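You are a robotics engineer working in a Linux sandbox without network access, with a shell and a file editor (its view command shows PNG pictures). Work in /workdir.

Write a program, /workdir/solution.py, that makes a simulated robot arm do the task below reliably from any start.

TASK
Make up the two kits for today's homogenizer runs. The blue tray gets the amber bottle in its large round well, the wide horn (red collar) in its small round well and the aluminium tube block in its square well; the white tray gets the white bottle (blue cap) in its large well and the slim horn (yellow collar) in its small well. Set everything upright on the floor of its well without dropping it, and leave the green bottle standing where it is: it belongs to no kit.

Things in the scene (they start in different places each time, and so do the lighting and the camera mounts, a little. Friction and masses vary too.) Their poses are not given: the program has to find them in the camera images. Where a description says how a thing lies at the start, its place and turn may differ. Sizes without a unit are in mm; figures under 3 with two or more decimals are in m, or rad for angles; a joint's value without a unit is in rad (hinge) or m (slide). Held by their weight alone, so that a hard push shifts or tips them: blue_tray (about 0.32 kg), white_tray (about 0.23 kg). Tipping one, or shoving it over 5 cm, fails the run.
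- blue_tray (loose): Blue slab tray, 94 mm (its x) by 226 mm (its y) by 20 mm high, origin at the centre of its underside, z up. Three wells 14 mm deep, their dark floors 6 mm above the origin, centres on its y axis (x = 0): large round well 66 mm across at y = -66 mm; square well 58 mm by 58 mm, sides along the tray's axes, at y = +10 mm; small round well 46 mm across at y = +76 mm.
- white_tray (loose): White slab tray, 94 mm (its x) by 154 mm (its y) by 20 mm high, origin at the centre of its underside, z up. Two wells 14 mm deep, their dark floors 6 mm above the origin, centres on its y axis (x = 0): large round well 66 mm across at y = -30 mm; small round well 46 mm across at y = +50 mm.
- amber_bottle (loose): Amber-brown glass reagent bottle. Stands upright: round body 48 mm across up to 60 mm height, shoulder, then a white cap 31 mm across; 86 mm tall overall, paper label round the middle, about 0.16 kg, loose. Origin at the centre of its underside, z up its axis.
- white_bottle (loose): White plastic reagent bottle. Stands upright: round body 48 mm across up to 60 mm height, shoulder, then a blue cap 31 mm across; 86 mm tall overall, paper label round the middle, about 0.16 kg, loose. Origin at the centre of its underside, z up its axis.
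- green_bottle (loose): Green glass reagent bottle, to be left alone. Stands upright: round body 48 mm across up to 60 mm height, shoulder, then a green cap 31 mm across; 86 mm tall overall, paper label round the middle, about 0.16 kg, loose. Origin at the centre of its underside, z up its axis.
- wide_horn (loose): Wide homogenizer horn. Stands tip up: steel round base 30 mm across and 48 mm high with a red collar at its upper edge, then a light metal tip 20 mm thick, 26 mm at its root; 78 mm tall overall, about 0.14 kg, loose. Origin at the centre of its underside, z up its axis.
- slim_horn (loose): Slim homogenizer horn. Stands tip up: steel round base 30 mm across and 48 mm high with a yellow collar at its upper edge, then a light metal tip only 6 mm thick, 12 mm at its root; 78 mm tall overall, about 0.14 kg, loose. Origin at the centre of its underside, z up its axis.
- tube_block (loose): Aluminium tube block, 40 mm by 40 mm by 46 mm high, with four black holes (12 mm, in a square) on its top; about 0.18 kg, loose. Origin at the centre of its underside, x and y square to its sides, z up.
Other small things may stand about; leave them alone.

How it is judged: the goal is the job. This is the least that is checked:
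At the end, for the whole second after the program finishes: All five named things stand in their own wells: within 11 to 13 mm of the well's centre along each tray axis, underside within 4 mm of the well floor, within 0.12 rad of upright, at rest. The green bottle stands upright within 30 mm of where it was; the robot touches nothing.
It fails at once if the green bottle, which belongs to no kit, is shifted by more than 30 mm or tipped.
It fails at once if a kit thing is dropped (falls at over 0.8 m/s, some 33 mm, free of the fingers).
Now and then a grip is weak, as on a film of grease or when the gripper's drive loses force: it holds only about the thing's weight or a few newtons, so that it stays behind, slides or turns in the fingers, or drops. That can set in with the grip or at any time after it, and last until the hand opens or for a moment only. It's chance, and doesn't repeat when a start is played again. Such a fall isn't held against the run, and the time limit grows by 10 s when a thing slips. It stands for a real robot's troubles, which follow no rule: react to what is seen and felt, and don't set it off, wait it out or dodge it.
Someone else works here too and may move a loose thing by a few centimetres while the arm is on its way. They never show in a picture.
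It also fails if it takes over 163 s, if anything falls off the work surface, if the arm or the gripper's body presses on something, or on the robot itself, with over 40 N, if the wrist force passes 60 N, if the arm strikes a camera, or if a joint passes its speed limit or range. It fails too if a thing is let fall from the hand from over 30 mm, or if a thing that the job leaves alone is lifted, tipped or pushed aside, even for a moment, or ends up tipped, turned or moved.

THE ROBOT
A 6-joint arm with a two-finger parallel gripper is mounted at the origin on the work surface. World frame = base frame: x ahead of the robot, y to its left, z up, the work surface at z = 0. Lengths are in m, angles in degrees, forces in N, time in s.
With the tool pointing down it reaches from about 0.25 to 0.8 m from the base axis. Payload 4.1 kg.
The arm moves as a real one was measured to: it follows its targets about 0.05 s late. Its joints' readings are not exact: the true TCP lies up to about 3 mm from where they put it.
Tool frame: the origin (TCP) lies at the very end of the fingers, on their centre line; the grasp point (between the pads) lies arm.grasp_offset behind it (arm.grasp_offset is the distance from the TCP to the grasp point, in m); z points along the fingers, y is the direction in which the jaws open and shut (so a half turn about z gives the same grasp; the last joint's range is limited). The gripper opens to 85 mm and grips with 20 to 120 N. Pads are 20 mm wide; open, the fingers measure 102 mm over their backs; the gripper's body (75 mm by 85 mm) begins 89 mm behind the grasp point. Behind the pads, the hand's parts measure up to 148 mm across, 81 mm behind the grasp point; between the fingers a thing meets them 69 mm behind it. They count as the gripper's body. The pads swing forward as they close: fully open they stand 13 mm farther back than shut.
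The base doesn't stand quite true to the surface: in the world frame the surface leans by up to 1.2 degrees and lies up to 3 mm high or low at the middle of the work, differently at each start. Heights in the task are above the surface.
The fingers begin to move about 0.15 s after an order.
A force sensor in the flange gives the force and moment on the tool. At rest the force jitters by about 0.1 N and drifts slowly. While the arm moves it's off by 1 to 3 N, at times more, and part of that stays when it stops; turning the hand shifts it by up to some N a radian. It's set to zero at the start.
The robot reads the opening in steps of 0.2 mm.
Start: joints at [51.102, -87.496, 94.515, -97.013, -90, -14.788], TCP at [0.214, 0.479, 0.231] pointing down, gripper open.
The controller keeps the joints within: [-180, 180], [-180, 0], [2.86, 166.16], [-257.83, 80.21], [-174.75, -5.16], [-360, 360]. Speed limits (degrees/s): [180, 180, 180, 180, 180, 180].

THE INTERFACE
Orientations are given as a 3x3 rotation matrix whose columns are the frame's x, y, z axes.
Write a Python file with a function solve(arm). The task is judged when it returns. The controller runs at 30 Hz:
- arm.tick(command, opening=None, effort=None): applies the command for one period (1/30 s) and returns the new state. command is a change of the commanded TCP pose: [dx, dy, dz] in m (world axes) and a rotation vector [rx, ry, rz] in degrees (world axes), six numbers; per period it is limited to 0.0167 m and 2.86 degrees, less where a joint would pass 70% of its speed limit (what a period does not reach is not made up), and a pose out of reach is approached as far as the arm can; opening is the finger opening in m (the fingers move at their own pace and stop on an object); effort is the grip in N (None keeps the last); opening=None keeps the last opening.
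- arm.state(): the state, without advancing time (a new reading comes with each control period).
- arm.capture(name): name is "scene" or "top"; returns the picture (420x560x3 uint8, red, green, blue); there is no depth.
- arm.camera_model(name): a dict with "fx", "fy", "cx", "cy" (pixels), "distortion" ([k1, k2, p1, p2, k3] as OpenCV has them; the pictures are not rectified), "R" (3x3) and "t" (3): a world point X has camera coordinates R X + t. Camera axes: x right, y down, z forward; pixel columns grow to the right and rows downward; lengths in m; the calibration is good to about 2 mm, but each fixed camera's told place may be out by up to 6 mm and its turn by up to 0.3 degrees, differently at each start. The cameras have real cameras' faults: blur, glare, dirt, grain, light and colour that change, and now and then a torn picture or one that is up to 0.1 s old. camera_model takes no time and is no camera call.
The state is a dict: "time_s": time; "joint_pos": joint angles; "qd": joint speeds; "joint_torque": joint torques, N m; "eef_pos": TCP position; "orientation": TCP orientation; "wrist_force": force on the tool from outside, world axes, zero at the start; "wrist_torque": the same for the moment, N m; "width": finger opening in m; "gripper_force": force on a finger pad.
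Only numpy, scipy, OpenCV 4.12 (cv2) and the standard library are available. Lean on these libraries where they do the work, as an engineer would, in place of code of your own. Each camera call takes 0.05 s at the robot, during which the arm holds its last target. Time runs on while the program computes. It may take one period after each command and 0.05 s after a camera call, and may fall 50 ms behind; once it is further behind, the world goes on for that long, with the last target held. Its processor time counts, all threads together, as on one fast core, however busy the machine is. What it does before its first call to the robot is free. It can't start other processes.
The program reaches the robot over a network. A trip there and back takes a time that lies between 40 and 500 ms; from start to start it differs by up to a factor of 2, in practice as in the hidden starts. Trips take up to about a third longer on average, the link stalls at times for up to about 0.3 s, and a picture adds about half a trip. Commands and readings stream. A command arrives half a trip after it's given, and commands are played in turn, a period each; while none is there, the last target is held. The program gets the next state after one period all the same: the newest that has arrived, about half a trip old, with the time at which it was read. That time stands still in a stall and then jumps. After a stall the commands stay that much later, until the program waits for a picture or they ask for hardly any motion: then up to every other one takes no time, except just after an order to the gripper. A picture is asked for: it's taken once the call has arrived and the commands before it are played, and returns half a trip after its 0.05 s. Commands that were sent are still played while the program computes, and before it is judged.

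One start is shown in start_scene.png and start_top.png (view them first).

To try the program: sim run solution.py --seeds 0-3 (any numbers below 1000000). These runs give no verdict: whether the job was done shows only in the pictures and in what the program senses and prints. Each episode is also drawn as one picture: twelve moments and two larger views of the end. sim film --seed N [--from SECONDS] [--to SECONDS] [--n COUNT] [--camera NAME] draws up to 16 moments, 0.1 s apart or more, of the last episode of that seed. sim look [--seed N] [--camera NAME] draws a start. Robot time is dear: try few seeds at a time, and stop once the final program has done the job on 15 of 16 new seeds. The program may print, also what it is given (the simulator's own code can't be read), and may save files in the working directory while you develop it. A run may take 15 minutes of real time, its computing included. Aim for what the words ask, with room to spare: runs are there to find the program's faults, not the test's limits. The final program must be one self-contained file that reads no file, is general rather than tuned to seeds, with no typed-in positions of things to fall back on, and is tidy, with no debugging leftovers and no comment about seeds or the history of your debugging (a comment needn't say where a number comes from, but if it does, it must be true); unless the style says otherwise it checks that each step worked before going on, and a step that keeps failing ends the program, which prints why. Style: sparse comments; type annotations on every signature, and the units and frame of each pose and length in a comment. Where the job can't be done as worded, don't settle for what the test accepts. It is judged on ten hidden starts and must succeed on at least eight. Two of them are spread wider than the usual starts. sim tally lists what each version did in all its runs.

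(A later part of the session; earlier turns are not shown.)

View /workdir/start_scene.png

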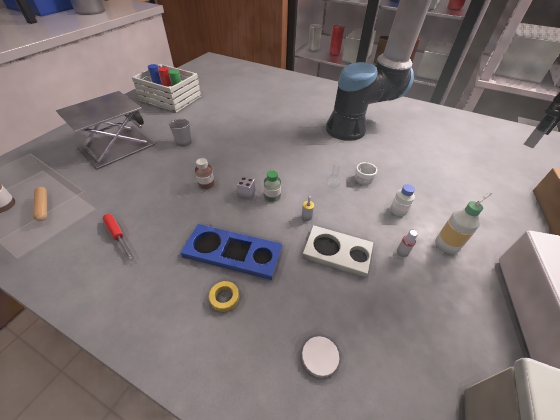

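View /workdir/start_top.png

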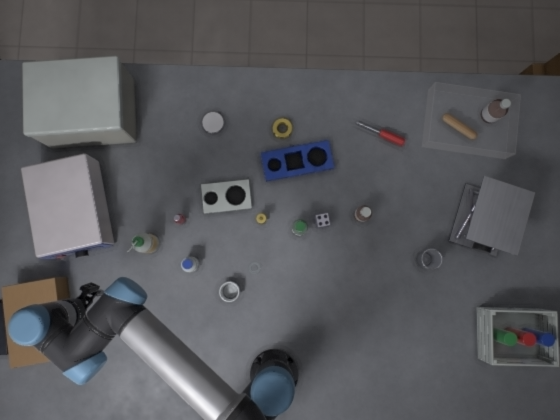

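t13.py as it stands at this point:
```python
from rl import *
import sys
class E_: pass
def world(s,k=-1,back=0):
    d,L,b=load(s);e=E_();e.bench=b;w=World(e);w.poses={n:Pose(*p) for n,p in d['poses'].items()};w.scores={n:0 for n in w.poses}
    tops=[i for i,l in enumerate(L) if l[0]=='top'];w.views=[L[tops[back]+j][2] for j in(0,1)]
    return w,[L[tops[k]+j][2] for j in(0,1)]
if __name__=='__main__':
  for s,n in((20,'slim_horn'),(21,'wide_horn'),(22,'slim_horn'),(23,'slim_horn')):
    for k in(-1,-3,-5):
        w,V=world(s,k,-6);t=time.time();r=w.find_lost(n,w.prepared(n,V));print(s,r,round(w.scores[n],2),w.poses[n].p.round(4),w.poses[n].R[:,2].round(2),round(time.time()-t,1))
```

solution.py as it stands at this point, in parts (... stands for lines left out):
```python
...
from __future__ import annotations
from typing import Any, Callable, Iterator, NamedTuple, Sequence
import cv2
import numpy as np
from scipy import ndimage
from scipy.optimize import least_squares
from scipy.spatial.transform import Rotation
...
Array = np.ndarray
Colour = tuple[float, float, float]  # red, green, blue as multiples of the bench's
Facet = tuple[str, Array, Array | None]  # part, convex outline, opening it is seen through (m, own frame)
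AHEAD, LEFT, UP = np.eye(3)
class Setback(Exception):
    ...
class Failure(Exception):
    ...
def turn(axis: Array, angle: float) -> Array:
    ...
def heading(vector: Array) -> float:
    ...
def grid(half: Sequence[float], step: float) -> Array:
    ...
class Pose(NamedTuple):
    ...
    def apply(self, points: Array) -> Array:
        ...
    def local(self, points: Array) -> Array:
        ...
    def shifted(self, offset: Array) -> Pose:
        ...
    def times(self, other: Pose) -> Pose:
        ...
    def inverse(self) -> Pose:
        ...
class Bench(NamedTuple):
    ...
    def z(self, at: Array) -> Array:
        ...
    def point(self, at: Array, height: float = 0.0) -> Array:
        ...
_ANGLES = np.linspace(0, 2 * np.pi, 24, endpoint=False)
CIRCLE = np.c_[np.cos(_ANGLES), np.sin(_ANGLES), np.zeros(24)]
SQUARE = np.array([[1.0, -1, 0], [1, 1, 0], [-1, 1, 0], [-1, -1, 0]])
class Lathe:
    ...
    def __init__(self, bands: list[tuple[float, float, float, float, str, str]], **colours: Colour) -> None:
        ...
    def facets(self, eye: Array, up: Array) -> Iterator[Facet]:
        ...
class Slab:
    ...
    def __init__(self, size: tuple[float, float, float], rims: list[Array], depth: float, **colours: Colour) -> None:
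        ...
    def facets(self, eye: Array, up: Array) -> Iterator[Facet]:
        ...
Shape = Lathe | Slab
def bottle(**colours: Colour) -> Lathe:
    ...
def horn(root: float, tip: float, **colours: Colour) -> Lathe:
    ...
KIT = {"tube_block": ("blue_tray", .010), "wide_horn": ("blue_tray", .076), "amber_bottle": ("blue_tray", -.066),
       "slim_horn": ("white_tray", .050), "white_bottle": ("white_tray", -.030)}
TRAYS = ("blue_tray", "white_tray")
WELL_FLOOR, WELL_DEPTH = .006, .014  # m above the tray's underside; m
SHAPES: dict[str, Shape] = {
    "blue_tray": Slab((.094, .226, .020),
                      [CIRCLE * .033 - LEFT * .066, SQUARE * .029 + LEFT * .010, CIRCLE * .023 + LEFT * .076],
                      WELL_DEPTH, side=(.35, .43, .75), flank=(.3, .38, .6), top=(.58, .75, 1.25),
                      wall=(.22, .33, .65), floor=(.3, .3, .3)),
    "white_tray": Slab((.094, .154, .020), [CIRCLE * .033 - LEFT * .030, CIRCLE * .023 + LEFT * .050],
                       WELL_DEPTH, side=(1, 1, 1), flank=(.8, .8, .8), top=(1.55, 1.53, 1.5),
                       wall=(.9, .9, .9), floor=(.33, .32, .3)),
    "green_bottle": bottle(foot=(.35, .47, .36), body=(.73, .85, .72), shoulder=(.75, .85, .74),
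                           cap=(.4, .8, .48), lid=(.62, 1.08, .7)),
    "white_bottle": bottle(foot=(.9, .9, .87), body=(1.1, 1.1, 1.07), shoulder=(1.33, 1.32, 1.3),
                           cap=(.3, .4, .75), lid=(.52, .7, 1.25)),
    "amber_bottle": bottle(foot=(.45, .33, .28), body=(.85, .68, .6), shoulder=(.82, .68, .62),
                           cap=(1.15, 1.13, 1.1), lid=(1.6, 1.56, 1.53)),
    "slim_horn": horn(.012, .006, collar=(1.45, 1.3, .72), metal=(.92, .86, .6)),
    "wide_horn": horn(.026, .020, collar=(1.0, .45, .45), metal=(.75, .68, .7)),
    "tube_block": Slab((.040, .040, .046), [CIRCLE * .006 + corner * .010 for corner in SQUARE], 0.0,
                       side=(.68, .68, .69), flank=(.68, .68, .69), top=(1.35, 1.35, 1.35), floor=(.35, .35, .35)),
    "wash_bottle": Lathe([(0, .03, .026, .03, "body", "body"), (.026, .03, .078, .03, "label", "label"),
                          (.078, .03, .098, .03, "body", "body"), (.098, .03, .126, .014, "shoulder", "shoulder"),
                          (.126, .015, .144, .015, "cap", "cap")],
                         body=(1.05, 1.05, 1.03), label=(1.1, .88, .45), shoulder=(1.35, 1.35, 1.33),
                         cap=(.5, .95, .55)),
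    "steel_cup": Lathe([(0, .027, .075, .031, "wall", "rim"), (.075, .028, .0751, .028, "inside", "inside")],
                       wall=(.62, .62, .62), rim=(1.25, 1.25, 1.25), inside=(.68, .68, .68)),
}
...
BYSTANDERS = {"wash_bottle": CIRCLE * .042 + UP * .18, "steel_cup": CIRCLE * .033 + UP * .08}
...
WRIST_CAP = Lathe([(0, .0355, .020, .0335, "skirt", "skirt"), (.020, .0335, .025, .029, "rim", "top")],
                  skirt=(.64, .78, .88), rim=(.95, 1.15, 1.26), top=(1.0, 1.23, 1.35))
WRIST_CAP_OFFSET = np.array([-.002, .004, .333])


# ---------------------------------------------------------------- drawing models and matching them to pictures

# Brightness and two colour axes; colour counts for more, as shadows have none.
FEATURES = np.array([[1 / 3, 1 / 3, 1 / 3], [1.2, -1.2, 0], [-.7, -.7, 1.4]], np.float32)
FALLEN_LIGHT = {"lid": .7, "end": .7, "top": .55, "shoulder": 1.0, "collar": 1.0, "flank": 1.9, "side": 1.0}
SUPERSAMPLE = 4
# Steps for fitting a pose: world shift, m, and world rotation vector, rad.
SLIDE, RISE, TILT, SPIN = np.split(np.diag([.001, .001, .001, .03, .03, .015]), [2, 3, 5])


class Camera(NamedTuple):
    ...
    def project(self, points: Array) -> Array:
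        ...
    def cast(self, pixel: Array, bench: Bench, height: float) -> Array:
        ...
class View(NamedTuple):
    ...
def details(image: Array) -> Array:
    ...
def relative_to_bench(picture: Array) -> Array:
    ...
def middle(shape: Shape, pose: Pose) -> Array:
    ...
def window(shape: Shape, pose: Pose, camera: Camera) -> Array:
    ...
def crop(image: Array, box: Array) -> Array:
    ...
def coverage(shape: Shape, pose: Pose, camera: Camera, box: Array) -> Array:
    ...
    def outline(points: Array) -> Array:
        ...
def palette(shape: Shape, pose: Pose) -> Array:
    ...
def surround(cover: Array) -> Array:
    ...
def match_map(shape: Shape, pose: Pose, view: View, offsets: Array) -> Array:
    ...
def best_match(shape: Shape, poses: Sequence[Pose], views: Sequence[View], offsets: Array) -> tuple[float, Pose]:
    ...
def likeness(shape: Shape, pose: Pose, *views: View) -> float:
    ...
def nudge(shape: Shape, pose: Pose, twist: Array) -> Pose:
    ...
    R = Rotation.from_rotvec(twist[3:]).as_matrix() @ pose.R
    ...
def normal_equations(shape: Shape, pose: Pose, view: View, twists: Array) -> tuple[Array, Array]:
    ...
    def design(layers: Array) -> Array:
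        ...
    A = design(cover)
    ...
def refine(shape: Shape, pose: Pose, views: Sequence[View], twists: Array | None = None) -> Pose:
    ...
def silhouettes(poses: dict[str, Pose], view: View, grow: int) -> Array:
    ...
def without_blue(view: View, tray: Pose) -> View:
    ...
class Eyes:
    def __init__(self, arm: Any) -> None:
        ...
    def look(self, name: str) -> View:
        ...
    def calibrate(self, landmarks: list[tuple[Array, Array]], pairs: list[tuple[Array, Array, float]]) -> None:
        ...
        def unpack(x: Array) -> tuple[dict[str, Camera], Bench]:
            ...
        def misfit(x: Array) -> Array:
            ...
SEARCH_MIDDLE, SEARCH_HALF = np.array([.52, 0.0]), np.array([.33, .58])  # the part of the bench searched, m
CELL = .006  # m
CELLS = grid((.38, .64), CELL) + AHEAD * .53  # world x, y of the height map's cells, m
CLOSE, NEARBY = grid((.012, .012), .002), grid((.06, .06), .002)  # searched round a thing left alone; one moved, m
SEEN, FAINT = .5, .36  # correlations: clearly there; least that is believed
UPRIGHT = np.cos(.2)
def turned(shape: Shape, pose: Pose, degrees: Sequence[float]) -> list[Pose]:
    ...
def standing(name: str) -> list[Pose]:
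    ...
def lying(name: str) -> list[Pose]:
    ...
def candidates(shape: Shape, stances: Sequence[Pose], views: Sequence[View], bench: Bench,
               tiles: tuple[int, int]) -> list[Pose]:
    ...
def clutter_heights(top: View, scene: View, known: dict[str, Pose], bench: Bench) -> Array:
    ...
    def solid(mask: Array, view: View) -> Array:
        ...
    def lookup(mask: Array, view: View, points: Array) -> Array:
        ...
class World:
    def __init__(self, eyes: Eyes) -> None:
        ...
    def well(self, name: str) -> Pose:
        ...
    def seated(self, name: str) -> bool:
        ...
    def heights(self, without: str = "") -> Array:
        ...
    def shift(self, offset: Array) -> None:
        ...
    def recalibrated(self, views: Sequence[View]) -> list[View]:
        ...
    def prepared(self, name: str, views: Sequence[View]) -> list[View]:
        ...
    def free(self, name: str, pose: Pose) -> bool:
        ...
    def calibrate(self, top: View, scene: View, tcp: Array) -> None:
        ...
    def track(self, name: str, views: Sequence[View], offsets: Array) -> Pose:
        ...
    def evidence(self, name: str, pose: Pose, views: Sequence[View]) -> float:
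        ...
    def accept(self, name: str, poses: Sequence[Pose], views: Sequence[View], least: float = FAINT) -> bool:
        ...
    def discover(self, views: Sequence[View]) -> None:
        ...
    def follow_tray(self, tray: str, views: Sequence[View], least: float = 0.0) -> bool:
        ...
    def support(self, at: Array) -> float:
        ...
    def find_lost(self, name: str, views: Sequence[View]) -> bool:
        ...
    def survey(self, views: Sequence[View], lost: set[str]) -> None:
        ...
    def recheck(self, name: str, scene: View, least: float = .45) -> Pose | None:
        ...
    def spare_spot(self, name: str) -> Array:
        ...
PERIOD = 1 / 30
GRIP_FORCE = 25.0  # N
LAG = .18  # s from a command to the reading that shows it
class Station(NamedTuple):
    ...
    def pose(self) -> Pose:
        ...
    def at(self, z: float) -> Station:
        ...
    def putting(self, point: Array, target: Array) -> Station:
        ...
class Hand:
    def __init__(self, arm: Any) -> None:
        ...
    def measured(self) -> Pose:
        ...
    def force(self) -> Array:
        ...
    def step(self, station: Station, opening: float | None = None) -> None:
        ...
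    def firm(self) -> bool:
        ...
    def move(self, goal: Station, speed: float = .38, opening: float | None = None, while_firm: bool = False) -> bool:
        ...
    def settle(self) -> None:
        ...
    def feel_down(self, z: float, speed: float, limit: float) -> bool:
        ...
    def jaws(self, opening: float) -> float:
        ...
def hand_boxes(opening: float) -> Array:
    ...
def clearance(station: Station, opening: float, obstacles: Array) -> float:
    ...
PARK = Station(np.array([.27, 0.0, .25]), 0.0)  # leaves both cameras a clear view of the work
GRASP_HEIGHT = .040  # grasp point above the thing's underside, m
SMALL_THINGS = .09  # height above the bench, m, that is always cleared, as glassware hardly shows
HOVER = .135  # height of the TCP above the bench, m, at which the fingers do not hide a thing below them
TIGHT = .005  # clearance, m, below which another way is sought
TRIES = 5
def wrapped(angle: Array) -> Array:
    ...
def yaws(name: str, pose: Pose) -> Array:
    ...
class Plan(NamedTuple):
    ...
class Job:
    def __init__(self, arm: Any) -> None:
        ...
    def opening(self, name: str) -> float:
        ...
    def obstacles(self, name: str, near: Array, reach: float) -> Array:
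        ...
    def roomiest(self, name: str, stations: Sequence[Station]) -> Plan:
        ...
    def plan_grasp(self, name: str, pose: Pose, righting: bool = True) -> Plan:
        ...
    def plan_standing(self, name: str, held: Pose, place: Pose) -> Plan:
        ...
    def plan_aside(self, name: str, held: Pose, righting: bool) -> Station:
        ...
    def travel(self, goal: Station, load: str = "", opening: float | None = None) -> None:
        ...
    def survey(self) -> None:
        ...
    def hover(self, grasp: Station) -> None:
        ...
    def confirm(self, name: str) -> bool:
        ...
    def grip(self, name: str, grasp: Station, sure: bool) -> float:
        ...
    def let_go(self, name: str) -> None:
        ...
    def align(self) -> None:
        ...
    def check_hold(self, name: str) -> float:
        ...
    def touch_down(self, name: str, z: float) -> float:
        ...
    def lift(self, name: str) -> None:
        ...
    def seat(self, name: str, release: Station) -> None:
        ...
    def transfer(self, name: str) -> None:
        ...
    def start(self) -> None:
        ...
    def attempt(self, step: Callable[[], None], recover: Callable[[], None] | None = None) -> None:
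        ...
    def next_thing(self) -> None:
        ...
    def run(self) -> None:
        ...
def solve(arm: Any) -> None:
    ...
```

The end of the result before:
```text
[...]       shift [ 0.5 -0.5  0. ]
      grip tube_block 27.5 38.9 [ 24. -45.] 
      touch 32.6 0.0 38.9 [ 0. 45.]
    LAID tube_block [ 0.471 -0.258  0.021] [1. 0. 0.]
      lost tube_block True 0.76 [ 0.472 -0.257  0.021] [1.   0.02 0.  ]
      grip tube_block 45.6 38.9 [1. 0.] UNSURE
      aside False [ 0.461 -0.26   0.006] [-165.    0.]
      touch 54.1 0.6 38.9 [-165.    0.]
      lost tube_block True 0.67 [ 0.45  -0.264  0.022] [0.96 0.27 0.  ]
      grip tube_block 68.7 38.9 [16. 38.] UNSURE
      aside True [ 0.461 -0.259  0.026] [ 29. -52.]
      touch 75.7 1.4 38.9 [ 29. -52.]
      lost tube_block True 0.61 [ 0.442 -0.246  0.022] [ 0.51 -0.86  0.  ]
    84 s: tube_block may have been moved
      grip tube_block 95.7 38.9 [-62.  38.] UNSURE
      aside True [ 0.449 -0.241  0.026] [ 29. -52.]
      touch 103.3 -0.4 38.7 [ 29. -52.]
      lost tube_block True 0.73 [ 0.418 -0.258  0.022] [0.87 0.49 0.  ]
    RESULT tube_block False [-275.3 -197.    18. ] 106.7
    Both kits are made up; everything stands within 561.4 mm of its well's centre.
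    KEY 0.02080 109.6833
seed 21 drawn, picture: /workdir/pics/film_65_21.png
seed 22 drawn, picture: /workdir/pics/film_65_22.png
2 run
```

```bash
cd /workdir; cat > t15.py <<'E'
from t13 import *
d,L,b=load(22);tops=[i for i,l in enumerate(L) if l[0]=='top'];sh=SHAPES['tube_block'];T=[]
for i,at,yaw in zip(tops[1:],[(.495,-.257),(.472,-.258),(.455,-.265),(.455,-.265),(.44,-.25)],[0,15,29,29,29]):
    V=[L[i+k][2] for k in(0,1)];o=''
    P=Pose(np.array([-.023,0,.02])+b.point(np.array(at)),turn(LEFT,np.pi/2))
    U=Pose(b.point(np.array(at),.046),turn(AHEAD,np.pi))
    for Q in turned(sh,P,yaw+np.arange(4)*90)+turned(sh,U,[yaw]):
        sc,Q=best_match(sh,[Q],V,grid((.03,.03),.002));Q=refine(sh,Q,V);o+=f'{likeness(sh,Q,V[0]):.2f}/{likeness(sh,Q,V[1]):.2f}  '
    print(o)
    T.append(np.vstack([cv2.resize(cv2.getRectSubPix(L[i+k][3],(50,50),tuple(V[k].camera.project(middle(sh,P))))[...,::-1],None,fx=6,fy=6,interpolation=cv2.INTER_CUBIC) for k in(0,1)]))
cv2.imwrite('pics/z.png',np.hstack(T))
E
python3 t15.py
```

View /workdir/pics/z.png

```text
0.85/0.71  0.61/0.52  0.85/0.55  0.65/0.50  0.32/0.10  
0.84/0.51  0.64/0.47  0.85/0.51  0.64/0.44  0.54/0.10  
0.81/0.44  0.77/0.46  0.78/0.44  0.78/0.44  0.65/0.04  
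0.80/0.44  0.77/0.47  0.76/0.47  0.78/0.45  0.64/0.04  
0.91/0.55  0.73/0.29  0.90/0.40  0.70/0.33  0.63/0.13
```

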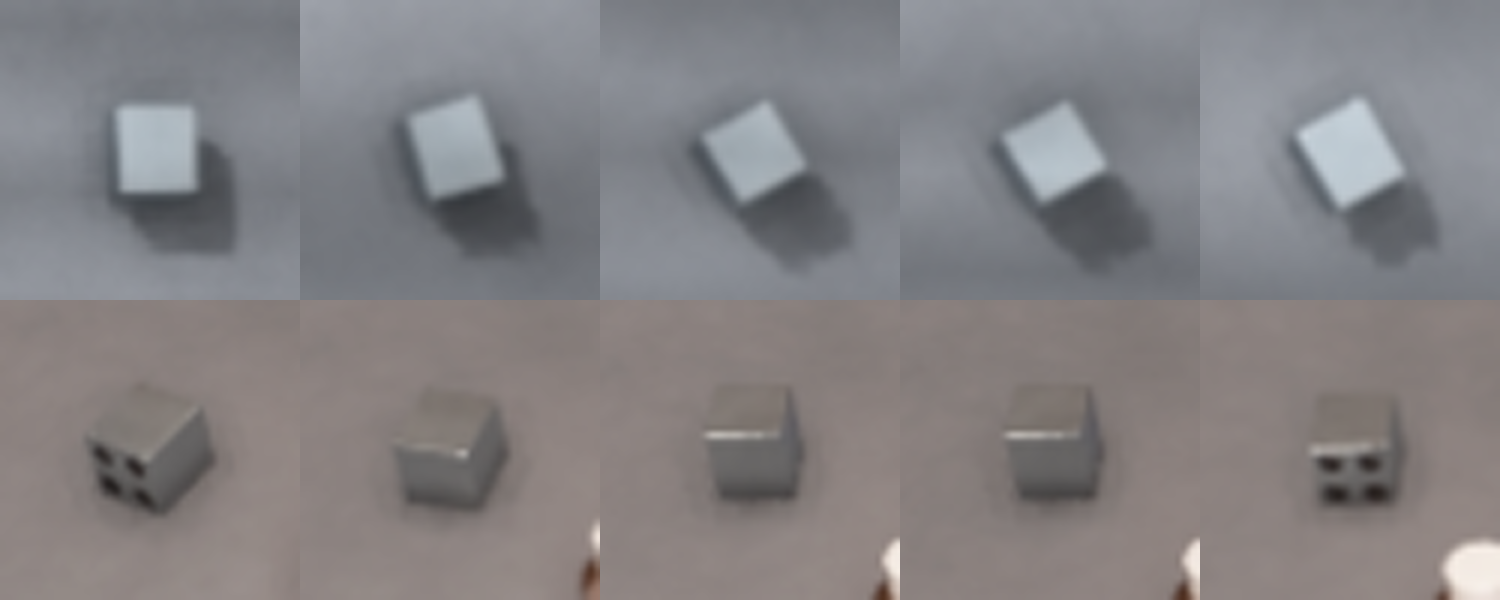

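```bash
cd /workdir; sed -i 's/"top": .55, "shoulder": 1.0, "collar": 1.0, "flank": 1.9, "side": 1.0}/"top": .6, "floor": .3, "shoulder": 1.0, "collar": 1.0, "flank": 1.9, "side": 1.1}/' solution.py; python3 t15.py; python3 - <<'E'
from t13 import *
for s,n,ks in((22,'tube_block',(1,2,5)),(20,'tube_block',(4,5))):
    for k in ks:
        w,V=world(s,k,0);w.poses[n]=w.poses[n].shifted(AHEAD*.2);r=w.find_lost(n,w.prepared(n,V));print(s,k,r,round(w.scores[n],2),w.poses[n].p.round(3),w.poses[n].R[:,2].round(2))
E
python3 -m pyflakes solution.py 2>&1 | head; awk 'length>120{print FILENAME":"FNR": "length}' solution.py; cat solution.py
```

```text
0.87/0.79  0.59/0.42  0.82/0.53  0.65/0.48  0.35/0.11  
0.86/0.43  0.60/0.43  0.87/0.48  0.63/0.41  0.57/0.10  
0.82/0.35  0.73/0.44  0.79/0.44  0.80/0.42  0.68/0.02  
0.82/0.35  0.73/0.44  0.76/0.45  0.80/0.42  0.68/0.04  
0.92/0.68  0.69/0.29  0.91/0.38  0.72/0.28  0.64/0.14  
22 1 True 0.81 [ 0.472 -0.257  0.021] [1.   0.02 0.  ]
22 2 True 0.67 [ 0.494 -0.251  0.022] [-0.96 -0.28  0.  ]
22 5 True 0.77 [ 0.418 -0.257  0.022] [0.87 0.49 0.  ]
20 4 True 0.79 [0.454 0.078 0.019] [0.48 0.88 0.  ]
20 5 True 0.75 [0.455 0.08  0.019] [0.37 0.93 0.  ]
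"""Make up the two homogenizer kits.

Lengths are in m, angles in rad and poses in the world (robot base) frame unless a comment says otherwise.
"""
from __future__ import annotations

from typing import Any, Callable, Iterator, NamedTuple, Sequence

import cv2
import numpy as np
from scipy import ndimage
from scipy.optimize import least_squares
from scipy.spatial.transform import Rotation

cv2.setNumThreads(1)

Array = np.ndarray
Colour = tuple[float, float, float]  # red, green, blue as multiples of the bench's
Facet = tuple[str, Array, Array | None]  # part, convex outline, opening it is seen through (m, own frame)
AHEAD, LEFT, UP = np.eye(3)


class Setback(Exception):
    """A step did not work; it is tried again after a new look."""


class Failure(Exception):
    """The job cannot go on."""


# ---------------------------------------------------------------- geometry

def turn(axis: Array, angle: float) -> Array:
    return Rotation.from_rotvec(axis * angle).as_matrix()


def heading(vector: Array) -> float:
    return float(np.arctan2(vector[1], vector[0]))


def grid(half: Sequence[float], step: float) -> Array:
    """Horizontal offsets, m, out to +-half in x and y."""
    xs, ys = (np.arange(-round(h / step), round(h / step) + 1) * step for h in half)
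    return np.stack(np.meshgrid(xs, ys, [0.0], indexing="ij"), -1)[:, :, 0]


class Pose(NamedTuple):
    p: Array  # origin, m
    R: Array  # columns: the frame's axes

    def apply(self, points: Array) -> Array:
        return points @ self.R.T + self.p

    def local(self, points: Array) -> Array:
        return (points - self.p) @ self.R

    def shifted(self, offset: Array) -> Pose:
        return Pose(self.p + offset, self.R)

    def times(self, other: Pose) -> Pose:
        return Pose(self.apply(other.p), self.R @ other.R)

    def inverse(self) -> Pose:
        return Pose(-self.p @ self.R, self.R.T)


class Bench(NamedTuple):
    level: float  # world z at the middle of the work, m
    slope: Array  # dz/dx, dz/dy

    def z(self, at: Array) -> Array:
        return self.level + (at[..., :2] - (.5, 0)) @ self.slope

    def point(self, at: Array, height: float = 0.0) -> Array:
        """World point `height` m above the bench at the x, y of `at`."""
        return np.concatenate([at[..., :2], (self.z(at) + height)[..., None]], -1)


# ---------------------------------------------------------------- models of the things

_ANGLES = np.linspace(0, 2 * np.pi, 24, endpoint=False)
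CIRCLE = np.c_[np.cos(_ANGLES), np.sin(_ANGLES), np.zeros(24)]
SQUARE = np.array([[1.0, -1, 0], [1, 1, 0], [-1, 1, 0], [-1, -1, 0]])


class Lathe:
    """A round thing made of bands (z0, r0, z1, r1, side part, end part); m, own frame."""

    def __init__(self, bands: list[tuple[float, float, float, float, str, str]], **colours: Colour) -> None:
        self.bands, self.colours = bands, colours
        self.rings = [(CIRCLE * r0 + UP * z0, CIRCLE * r1 + UP * z1) for z0, r0, z1, r1, _, _ in bands]
        self.points = np.vstack([ring for pair in self.rings for ring in pair])
        self.height, self.width = bands[-1][2], 2 * bands[0][1]

    def facets(self, eye: Array, up: Array) -> Iterator[Facet]:
        """What an eye sees, farthest first; the eye's place and the vertical are in the thing's frame."""
        for i in np.argsort([-abs(eye[2] - (band[0] + band[2]) / 2) for band in self.bands]):
            z0, r0, z1, r1, side, end = self.bands[i]
            yield side, np.vstack(self.rings[i]), None
            if up[2] < .7 and side in ("base", "metal"):  # lying metal mirrors the ceiling in a stripe
                angles = heading(eye / np.linalg.norm(eye) + up) + np.array([-.45, .45])
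                edges = np.c_[np.cos(angles), np.sin(angles), [0, 0]]
                yield "sheen", np.r_[edges * r0 + UP * z0, edges * r1 + UP * z1], None
            if not z0 <= eye[2] <= z1:
                yield end, self.rings[i][int(eye[2] > z1)], None


class Slab:
    """A box with wells of the given rims and depth in its top; m, own frame."""

    def __init__(self, size: tuple[float, float, float], rims: list[Array], depth: float, **colours: Colour) -> None:
        self.size, self.rims, self.depth, self.colours = size, rims, depth, colours
        self.height, self.width = size[2], size[0]
        self.base = SQUARE * size / 2
        self.points = np.vstack([self.base, self.base + UP * self.height])

    def facets(self, eye: Array, up: Array) -> Iterator[Facet]:
        top = UP * self.height
        yield "side", self.points, None
        if abs(eye[0]) > self.width / 2:
            yield "flank", self.points[self.points[:, 0] * eye[0] > 0], None
        if eye[2] > self.height:
            yield "top", self.base + top, None
            for rim in self.rims:
                if self.depth:
                    yield "wall", rim + top, None
                yield "floor", rim + top - UP * self.depth, rim + top if self.depth else None


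Shape = Lathe | Slab


def bottle(**colours: Colour) -> Lathe:
    return Lathe([(0, .024, .020, .024, "foot", "foot"), (.020, .024, .047, .024, "label", "label"),
                  (.047, .024, .060, .024, "body", "body"), (.060, .024, .071, .014, "shoulder", "shoulder"),
                  (.070, .0152, .086, .0152, "cap", "lid")], label=(1.15, 1.15, 1.12), **colours)


def horn(root: float, tip: float, **colours: Colour) -> Lathe:
    return Lathe([(0, .015, .044, .015, "base", "base"), (.044, .015, .048, .015, "collar", "collar"),
                  (.048, root / 2, .056, tip / 2, "metal", "metal"), (.056, tip / 2, .078, tip / 2, "metal", "end")],
                 base=(.57, .57, .58), end=(1.3, 1.28, 1.25), sheen=(1, 1, 1), **colours)


# Each thing's tray, and its well's centre along that tray's y axis, m.
KIT = {"tube_block": ("blue_tray", .010), "wide_horn": ("blue_tray", .076), "amber_bottle": ("blue_tray", -.066),
       "slim_horn": ("white_tray", .050), "white_bottle": ("white_tray", -.030)}
TRAYS = ("blue_tray", "white_tray")
WELL_FLOOR, WELL_DEPTH = .006, .014  # m above the tray's underside; m

SHAPES: dict[str, Shape] = {
    "blue_tray": Slab((.094, .226, .020),
                      [CIRCLE * .033 - LEFT * .066, SQUARE * .029 + LEFT * .010, CIRCLE * .023 + LEFT * .076],
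                      WELL_DEPTH, side=(.35, .43, .75), flank=(.3, .38, .6), top=(.58, .75, 1.25),
                      wall=(.22, .33, .65), floor=(.3, .3, .3)),
    "white_tray": Slab((.094, .154, .020), [CIRCLE * .033 - LEFT * .030, CIRCLE * .023 + LEFT * .050],
                       WELL_DEPTH, side=(1, 1, 1), flank=(.8, .8, .8), top=(1.55, 1.53, 1.5),
                       wall=(.9, .9, .9), floor=(.33, .32, .3)),
    "green_bottle": bottle(foot=(.35, .47, .36), body=(.73, .85, .72), shoulder=(.75, .85, .74),
                           cap=(.4, .8, .48), lid=(.62, 1.08, .7)),
    "white_bottle": bottle(foot=(.9, .9, .87), body=(1.1, 1.1, 1.07), shoulder=(1.33, 1.32, 1.3),
                           cap=(.3, .4, .75), lid=(.52, .7, 1.25)),
    "amber_bottle": bottle(foot=(.45, .33, .28), body=(.85, .68, .6), shoulder=(.82, .68, .62),
                           cap=(1.15, 1.13, 1.1), lid=(1.6, 1.56, 1.53)),
    "slim_horn": horn(.012, .006, collar=(1.45, 1.3, .72), metal=(.92, .86, .6)),
    "wide_horn": horn(.026, .020, collar=(1.0, .45, .45), metal=(.75, .68, .7)),
    "tube_block": Slab((.040, .040, .046), [CIRCLE * .006 + corner * .010 for corner in SQUARE], 0.0,
                       side=(.68, .68, .69), flank=(.68, .68, .69), top=(1.35, 1.35, 1.35), floor=(.35, .35, .35)),
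    "wash_bottle": Lathe([(0, .03, .026, .03, "body", "body"), (.026, .03, .078, .03, "label", "label"),
                          (.078, .03, .098, .03, "body", "body"), (.098, .03, .126, .014, "shoulder", "shoulder"),
                          (.126, .015, .144, .015, "cap", "cap")],
                         body=(1.05, 1.05, 1.03), label=(1.1, .88, .45), shoulder=(1.35, 1.35, 1.33),
                         cap=(.5, .95, .55)),
    "steel_cup": Lathe([(0, .027, .075, .031, "wall", "rim"), (.075, .028, .0751, .028, "inside", "inside")],
                       wall=(.62, .62, .62), rim=(1.25, 1.25, 1.25), inside=(.68, .68, .68)),
}
# Tall things that may stand about, and the space kept for each, the wash bottle's spout included (m, own frame).
BYSTANDERS = {"wash_bottle": CIRCLE * .042 + UP * .18, "steel_cup": CIRCLE * .033 + UP * .08}

# The blue cap on the robot's wrist, and where its underside lies from the TCP when the arm is parked, m.
WRIST_CAP = Lathe([(0, .0355, .020, .0335, "skirt", "skirt"), (.020, .0335, .025, .029, "rim", "top")],
                  skirt=(.64, .78, .88), rim=(.95, 1.15, 1.26), top=(1.0, 1.23, 1.35))
WRIST_CAP_OFFSET = np.array([-.002, .004, .333])


# ---------------------------------------------------------------- drawing models and matching them to pictures

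# Brightness and two colour axes; colour counts for more, as shadows have none.
FEATURES = np.array([[1 / 3, 1 / 3, 1 / 3], [1.2, -1.2, 0], [-.7, -.7, 1.4]], np.float32)
FALLEN_LIGHT = {"lid": .7, "end": .7, "top": .6, "floor": .3, "shoulder": 1.0, "collar": 1.0, "flank": 1.9, "side": 1.1}
SUPERSAMPLE = 4
# Steps for fitting a pose: world shift, m, and world rotation vector, rad.
SLIDE, RISE, TILT, SPIN = np.split(np.diag([.001, .001, .001, .03, .03, .015]), [2, 3, 5])


class Camera(NamedTuple):
    K: Array
    distortion: Array
    pose: Pose
    blur: float  # px

    def project(self, points: Array) -> Array:
        q = self.pose.local(points)
        u = q[..., :2] / q[..., 2:]
        r2 = u[..., :1] ** 2 + u[..., 1:] ** 2
        u = u * (1 + r2 * (self.distortion[0] + r2 * self.distortion[1]))
        return u * np.diag(self.K)[:2] + self.K[:2, 2]

    def cast(self, pixel: Array, bench: Bench, height: float) -> Array:
        """World point seen at the pixel and lying `height` m above the bench."""
        u = cv2.undistortPoints(pixel.reshape(1, 1, 2), self.K, self.distortion)
        ray = self.pose.R @ np.r_[u.ravel(), 1]
        above = self.pose.p[2] - bench.z(self.pose.p) - height
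        return self.pose.p + ray * above / (bench.slope @ ray[:2] - ray[2])


class View(NamedTuple):
    camera: Camera
    image: Array  # FEATURES of the picture relative to the bare bench, which reads 0
    detail: Array


def details(image: Array) -> Array:
    """The image without most of its slow changes of brightness, which shadows and glare spoil."""
    out = image * np.float32([1, .5, .5])
    out[..., 0] -= .9 * cv2.GaussianBlur(image[..., 0], (0, 0), 2.5, borderType=cv2.BORDER_REPLICATE)
    return out


def relative_to_bench(picture: Array) -> Array:
    small = cv2.resize(picture, None, fx=.25, fy=.25, interpolation=cv2.INTER_AREA) + 1
    gain = 110 / float(np.median(small))
    rough = cv2.medianBlur(np.clip(small * gain, 1, 255).astype(np.uint8), 31) / gain
    odd = (cv2.transform(small / rough - 1, FEATURES) ** 2).sum(-1, keepdims=True)
    weight = np.exp(-odd / .03) + 1e-4
    bare = cv2.GaussianBlur(small * weight, (0, 0), 5) / cv2.GaussianBlur(weight, (0, 0), 5)[..., None]
    ratio = (picture + 1) / cv2.resize(bare.astype(np.float32), picture.shape[1::-1])
    red, green, blue = cv2.split(ratio)
    ratio *= np.minimum(1, 2 / np.maximum(np.maximum(red, green), blue))[..., None]
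    return cv2.transform(ratio - 1, FEATURES)


def middle(shape: Shape, pose: Pose) -> Array:
    return pose.apply(UP * shape.height / 2)


def window(shape: Shape, pose: Pose, camera: Camera) -> Array:
    """Pixel box [u0, v0, u1, v1] round the thing."""
    uv = camera.project(pose.apply(shape.points))
    return np.r_[np.floor(uv.min(0)) - 4, np.ceil(uv.max(0)) + 5].astype(int)


def crop(image: Array, box: Array) -> Array:
    return cv2.warpAffine(image, np.c_[np.eye(2), -box[:2]], tuple(box[2:] - box[:2]), flags=cv2.INTER_NEAREST)


def coverage(shape: Shape, pose: Pose, camera: Camera, box: Array) -> Array:
    """Share of each pixel in the box that each part of the thing covers."""
    def outline(points: Array) -> Array:
        uv = (camera.project(pose.apply(points)) - box[:2] + .5) * SUPERSAMPLE - .5
        return cv2.convexHull(uv.astype(np.float32))

    size = box[2:] - box[:2]
    labels = np.zeros(size[::-1] * SUPERSAMPLE, np.uint8)
    parts = list(shape.colours)
    for part, points, opening in shape.facets(pose.local(camera.pose.p), pose.R[2]):
        polygon = outline(points)
        if opening is not None:
            _, polygon = cv2.intersectConvexConvex(polygon, outline(opening))
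        if polygon is not None:
            cv2.fillConvexPoly(labels, np.rint(polygon * 16).astype(np.int32), parts.index(part) + 1, shift=4)
    layers = [cv2.resize(cv2.compare(labels, i + 1, cv2.CMP_EQ), tuple(size), interpolation=cv2.INTER_AREA)
              for i in range(len(parts))]
    return cv2.GaussianBlur(np.dstack(layers).astype(np.float32) / 255, (0, 0), camera.blur)


def palette(shape: Shape, pose: Pose) -> Array:
    """FEATURES of each part; the light comes from above, so a fallen thing has brighter sides and darker ends."""
    colours = np.array(list(shape.colours.values()), np.float32)
    if pose.R[2, 2] < .7:
        colours *= np.float32([FALLEN_LIGHT.get(part, 1.25) for part in shape.colours])[:, None]
    return (colours - 1) @ FEATURES.T


def surround(cover: Array) -> Array:
    """Mask of the thing and a rim of background."""
    rim = cv2.getStructuringElement(cv2.MORPH_ELLIPSE, (7, 7))
    return cv2.dilate((cover.sum(-1) > .3).astype(np.float32), rim)


def match_map(shape: Shape, pose: Pose, view: View, offsets: Array) -> Array:
    """Correlation of the picture with the thing drawn at `pose` plus each of a grid of world offsets, m."""
    box = window(shape, pose, view.camera)
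    cover = coverage(shape, pose, view.camera, box)
    mask = surround(cover)
    template = details(cover @ palette(shape, pose)) * mask[..., None]
    template[..., 0] -= mask * template[..., 0].sum() / mask.sum()
    shift = view.camera.project(middle(shape, pose) + offsets) - view.camera.project(middle(shape, pose))
    low, high = np.floor(shift.min((0, 1))).astype(int), np.ceil(shift.max((0, 1))).astype(int)
    area = crop(view.detail, box + np.r_[low, high])
    product = cv2.matchTemplate(area, template, cv2.TM_CCORR)
    energy = cv2.matchTemplate((area ** 2).sum(-1), mask, cv2.TM_CCORR)
    energy -= cv2.matchTemplate(area[..., 0].copy(), mask, cv2.TM_CCORR) ** 2 / mask.sum()
< truncated lines 314-852 >
...l frame, m
        self.finger_gap = .016  # between each open pad and the thing, m; less once the cameras are aligned
        self.lost: set[str] = set()  # things that the next survey must search for
        self.doubted: dict[str, Array] = {}  # where a thing stood when the scene camera last failed to confirm it

    def opening(self, name: str) -> float:
        return SHAPES[name].width + 2 * self.finger_gap

    def obstacles(self, name: str, near: Array, reach: float) -> Array:
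        """World points filling whatever else stands within `reach` m of a TCP at `near` and could meet the hand."""
        close = np.linalg.norm((CELLS - near)[..., :2], axis=-1) < reach
        tops = np.c_[CELLS[close][:, :2], self.world.heights(name)[close]]
        points = np.vstack([tops - UP * drop for drop in np.arange(0, .2, .03)])
        low = near[2] - self.eyes.bench.z(near) < .015
        return points[points[:, 2] > self.eyes.bench.z(points) + (.01 if low else .026)]

    def roomiest(self, name: str, stations: Sequence[Station]) -> Plan:
        """The best of the stations, favouring upright ones that show the thing to the scene camera."""
        near = stations[0].p
        obstacles = self.obstacles(name, near, .45 if max(abs(station.lean) for station in stations) > .3 else .15)
        sight = heading(self.eyes.cameras["scene"].pose.p - near)
        plans = [Plan(clearance(station, self.opening(name), obstacles), station) for station in stations]
        return max(plans, key=lambda plan: min(plan.room, .02) + .005 * abs(np.cos(plan.station.yaw - sight))
                   - .025 * abs(plan.station.lean) - .001 * abs(plan.station.yaw))

    def plan_grasp(self, name: str, pose: Pose, righting: bool = True) -> Plan:
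        """A fallen thing is taken, for righting, with the hand leaning towards its top; else from straight above."""
        if pose.R[2, 2] > UPRIGHT:
            point = pose.apply(UP * GRASP_HEIGHT)
            return self.roomiest(name, [Station(point, yaw, lean).putting(self.grasp_point, point)
                                        for yaw in yaws(name, pose) if abs(yaw) < 1.6 for lean in (0, -.25, .25)])
        point, stations = pose.apply(UP * (.032 + .010 * pose.R[2, 2])), []
        ground = max(pose.apply(SHAPES[name].points)[:, 2].min(), self.eyes.bench.z(point))
        for lean in np.arccos(pose.R[2, 2]) / 2 + np.array([0, -.12, .12]) if righting else [0.0]:
            station = Station(point, heading(pose.R[:, 2]), lean).putting(self.grasp_point, point)
            fingertips = station.p[2] - .010 * np.sin(lean) - ground
            stations.append(station._replace(p=station.pose().apply(-UP * max(.004 - fingertips, 0) / np.cos(lean))))
        return self.roomiest(name, stations)

    def plan_standing(self, name: str, held: Pose, place: Pose) -> Plan:
        """Where the hand must be for the thing, at `held` in the tool frame, to stand on the place."""
        lean = np.arctan2(-held.R[0, 2], -held.R[2, 2])
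        return self.roomiest(name, [Station(place.p, yaw, lean).putting(held.p, place.p) for yaw in yaws(name, place)])

    def plan_aside(self, name: str, held: Pose, righting: bool) -> Station:
        """Where to put a fallen thing that cannot go straight to its well: upright, or lying more handily."""
        spot = self.world.spare_spot(name)
        if righting:
            plans = [self.plan_standing(name, held, Pose(spot, turn(UP, yaw))) for yaw in (0, .5, 1)]
            return max(plans, key=lambda plan: plan.room).station
        lean = np.arctan2(-held.R[0, 2], -held.R[2, 2]) + np.pi / 2
        pose = max((pose.shifted(spot) for pose in lying(name)), key=lambda pose: self.plan_grasp(name, pose).room)
        return Station(spot, heading(pose.R[:, 2]), lean).putting(held.p, pose.p)

    def travel(self, goal: Station, load: str = "", opening: float | None = None) -> None:
        """Up and across to the goal, or to above it if things on the way are higher."""
        start = self.hand.station
        heights = np.maximum(self.world.heights(load), self.eyes.bench.z(CELLS) + SMALL_THINGS)
        way, offsets = (goal.p - start.p)[:2], (CELLS - start.p)[..., :2]
        along = np.clip(offsets @ way / max(way @ way, 1e-9), 0, 1)
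        aside = np.linalg.norm(offsets - along[..., None] * way, axis=-1)
        lean = max(abs(start.lean), abs(goal.lean))
        z = max(heights[aside < .065].max() + (.05 if load else .018),
                heights[aside < .1 + .12 * lean].max() - .045 + .06 * lean)
        self.hand.move(start.at(max(z, start.p[2])), .25 if load else .38, opening)
        self.hand.move(goal.at(max(z, goal.p[2])))

    def survey(self) -> None:
        self.travel(PARK)
        self.hand.settle()
        self.world.survey([self.eyes.look("top"), self.eyes.look("scene")], self.lost)
        self.lost = set()

    def hover(self, grasp: Station) -> None:
        self.hand.move(grasp.at(float(self.eyes.bench.z(grasp.p)) + HOVER))
        self.hand.settle()

    def confirm(self, name: str) -> bool:
        """From the hover, check that neither the thing nor a neighbour was moved; False if that cannot be told."""
        scene, place, confirmed = self.eyes.look("scene"), self.world.poses[name].p, True
        for other in (*KIT, "green_bottle"):
            pose = self.world.poses[other]
            if np.linalg.norm(pose.p - place) < .14 and not (other in KIT and self.world.seated(other)):
                seen = self.world.recheck(other, scene, .45 if other == name else .62)
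                moved = seen is not None and np.linalg.norm(seen.p - pose.p) > (.004 if other == name else .012)
                if moved or seen is None and other == name:
                    if np.linalg.norm(self.doubted.get(other, np.inf) - pose.p) > .003:
                        self.doubted[other] = pose.p
                        raise Setback(f"{other} may have been moved")
                    confirmed = False
        return confirmed

    def grip(self, name: str, grasp: Station, sure: bool) -> float:
        """From the hover, go down and close on the thing; returns the opening, m."""
        hand, shape = self.hand, SHAPES[name]
        top = self.world.poses[name].apply(shape.points)[:, 2].max()
        hand.move(grasp.at(min(top + .012, hand.station.p[2])), .2)
        if not sure:
            hand.settle()
        if hand.feel_down(grasp.p[2], .075 if sure else .018, 8):
            if hand.station.p[2] > grasp.p[2] + .006:
                self.lost.add(name)
                raise Setback(f"the fingers met something on the way to {name}")
            hand.move(hand.station.at(hand.station.p[2] + .003))
        width = hand.jaws(0.0)
        if not -.006 < width - shape.width < .003 or not hand.firm():
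            self.let_go(name)
            self.lost.add(name)
            raise Setback(f"no firm grip on {name}")
        return width

    def let_go(self, name: str) -> None:
        if all(self.hand.jaws(self.opening(name)) < self.opening(name) - .005 for _ in range(3)):
            raise Failure("the fingers do not open")

    def align(self) -> None:
        """Centre one thing between the jaws in two directions; what the camera then shows off centre is its error."""
        world, options = self.world, []
        between_trays = np.mean([world.poses[tray].p for tray in TRAYS], 0)
        for name in [name for name in KIT if world.poses[name].R[2, 2] > UPRIGHT]:
            shape, pose = SHAPES[name], world.poses[name]
            point = pose.apply(UP * GRASP_HEIGHT)
            obstacles = self.obstacles(name, point, .15)
            merit = .05 * min(likeness(shape, pose, world.views[1]), .7) - .03 * np.linalg.norm(pose.p - between_trays)
            for yaw in yaws(name, pose):
                if 0 <= yaw < np.pi / 2:
                    pair = [Station(point, yaw - less).putting(self.grasp_point, point) for less in (np.pi / 2, 0)]
                    room = min(clearance(station, self.opening(name), obstacles) for station in pair)
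                    options.append((min(room, .022) + merit, name, pair))
        _, name, pair = max(options, key=lambda option: option[0])
        self.travel(pair[0], opening=self.opening(name))
        self.hover(pair[0])
        sure = self.confirm(name)
        for grasp in pair:
            grasp = grasp.putting(self.grasp_point, world.poses[name].apply(UP * GRASP_HEIGHT))
            self.hover(grasp)
            self.grip(name, grasp, sure)
            self.let_go(name)
            self.hover(grasp)
            seen, across = world.recheck(name, self.eyes.look("scene")), grasp.pose().R[:, 1]
            if seen is None or np.linalg.norm(seen.p - world.poses[name].p) > self.finger_gap:
                raise Setback(f"{name} is not seen where the jaws left it")
            world.poses[name] = seen
            world.shift(-across * ((seen.p - grasp.p) @ across))
        self.finger_gap = .011

    def check_hold(self, name: str) -> float:
        """The opening, m, if the thing is still in the hand."""
        if self.hand.state["width"] < .002:
            self.let_go(name)
            raise Setback(f"{name} has slipped out of the hand")
        return self.hand.state["width"]

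    def touch_down(self, name: str, z: float) -> float:
        """Lower the held thing until it rests, as expected with the TCP at world z; returns how much higher, m."""
        hand = self.hand
        for _ in range(TRIES):
            early = hand.feel_down(z + .005, .018, 5)
            self.check_hold(name)
            if early:
                # An early touch counts only if it is felt again: the force reading has its jumps.
                hand.move(hand.station.at(hand.station.p[2] + .002))
                hand.settle()
            if hand.feel_down(hand.station.p[2] - .006 if early else z - .01, .009, 4) or not early:
                return hand.station.p[2] - z
        raise Failure(f"the force readings are too unsteady to set {name} down")

    def lift(self, name: str) -> None:
        """Raise the gripped thing; if the grip weakens meanwhile, put it straight back."""
        hand, start = self.hand, self.hand.station
        if not hand.move(start.at(start.p[2] + .09), .18, while_firm=True):
            hand.settle()
            self.check_hold(name)
            self.touch_down(name, start.p[2])
            self.let_go(name)
            raise Setback(f"the grip on {name} has weakened")

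    def seat(self, name: str, release: Station) -> None:
        """A thing that stops high has either slid in the fingers or met the rim: feel about for a way further down."""
        hand = self.hand
        if self.touch_down(name, release.p[2]) < WELL_DEPTH - .005:
            return
        stop = hand.station
        for offset in (AHEAD, LEFT, -AHEAD, -LEFT, np.zeros(3)):
            hand.move(hand.station.at(stop.p[2] + .003))
            hand.move(stop._replace(p=stop.p + offset * .006 + UP * .003))
            hand.settle()
            if not hand.feel_down(stop.p[2] - .006, .011, 4):
                self.touch_down(name, stop.p[2] - WELL_DEPTH)
                return

    def transfer(self, name: str) -> None:
        hand, world, tray = self.hand, self.world, KIT[name][0]
        pose = world.poses[name]
        upright, righting = pose.R[2, 2] > UPRIGHT, True
        room, grasp = self.plan_grasp(name, pose)
        if room < TIGHT and pose.R[2, 2] < .7 and self.plan_grasp(name, pose, False).room > room:
            (room, grasp), righting = self.plan_grasp(name, pose, False), False
        if room < -.01:
            raise Setback(f"there is no room for the hand at {name}")
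        self.travel(grasp, opening=self.opening(name))
        self.hover(grasp)
        width = self.grip(name, grasp, self.confirm(name) and upright and room > TIGHT)
        held = hand.station.pose().inverse().times(pose)
        held = held._replace(p=held.p * (1, 0, 1))
        self.lost.add(name)
        self.lift(name)

        room, release = self.plan_standing(name, held, world.well(name))
        to_well = upright or righting and room > TIGHT
        if not to_well:
            release = self.plan_aside(name, held, righting)
        self.travel(release, name)
        hand.settle()
        self.check_hold(name)
        if to_well and world.follow_tray(tray, [self.eyes.look("scene")], .004):
            release = self.plan_standing(name, held, world.well(name)).station
            self.travel(release, name)
        slid = abs(self.check_hold(name) - width) > .0015
        hand.move(release.at(release.p[2] + (.075 if slid else .042)), .2)
        hand.settle()
        if to_well:
            self.seat(name, release)
        else:
            self.touch_down(name, release.p[2])
        self.let_go(name)
        world.poses[name] = Pose(hand.station.at(release.p[2]).pose().apply(held.p), release.pose().R @ held.R)
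        if to_well:
            self.lost.remove(name)
        hand.move(hand.station.at(hand.station.p[2] + .07), .2)

    def start(self) -> None:
        views = [self.eyes.look("top"), self.eyes.look("scene")]
        self.world.calibrate(*views, self.hand.measured().p)
        views = self.world.recalibrated(views)
        self.world.discover(views)
        self.world.survey(views, set())

    def attempt(self, step: Callable[[], None], recover: Callable[[], None] | None = None) -> None:
        for _ in range(TRIES):
            try:
                return step()
            except Setback as setback:
                reason = str(setback)
                print(f"{self.hand.state['time_s']:.0f} s: {reason}")
            if recover:
                self.attempt(recover)
        raise Failure(reason)

    def next_thing(self) -> None:
        """Move the first waiting thing that is easy to get at, or else the least hemmed in."""
        rooms = {name: min(self.plan_grasp(name, self.world.poses[name]).room, .012)
                 for name in KIT if not self.world.seated(name)}
        if rooms:
            self.transfer(max(rooms, key=rooms.get))

    def run(self) -> None:
        self.hand.move(self.hand.station.at(PARK.p[2]))
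        self.hand.move(PARK)
        self.hand.settle()
        self.attempt(self.start)
        self.attempt(self.align, self.survey)
        for _ in range(len(KIT) + TRIES):
            self.attempt(self.next_thing, self.survey)
            self.attempt(self.survey)
            if all(self.world.seated(name) for name in KIT):
                return
        raise Failure("things do not stay in their wells")


def solve(arm: Any) -> None:
    job = Job(arm)
    try:
        job.run()
    except Failure as failure:
        print(f"Stopped: {failure}")
        return
    off_centre = max(np.abs(job.world.well(name).local(job.world.poses[name].p)[:2]).max() for name in KIT)
    print(f"Both kits are made up; everything stands within {off_centre * 1000:.1f} mm of its well's centre.")
```

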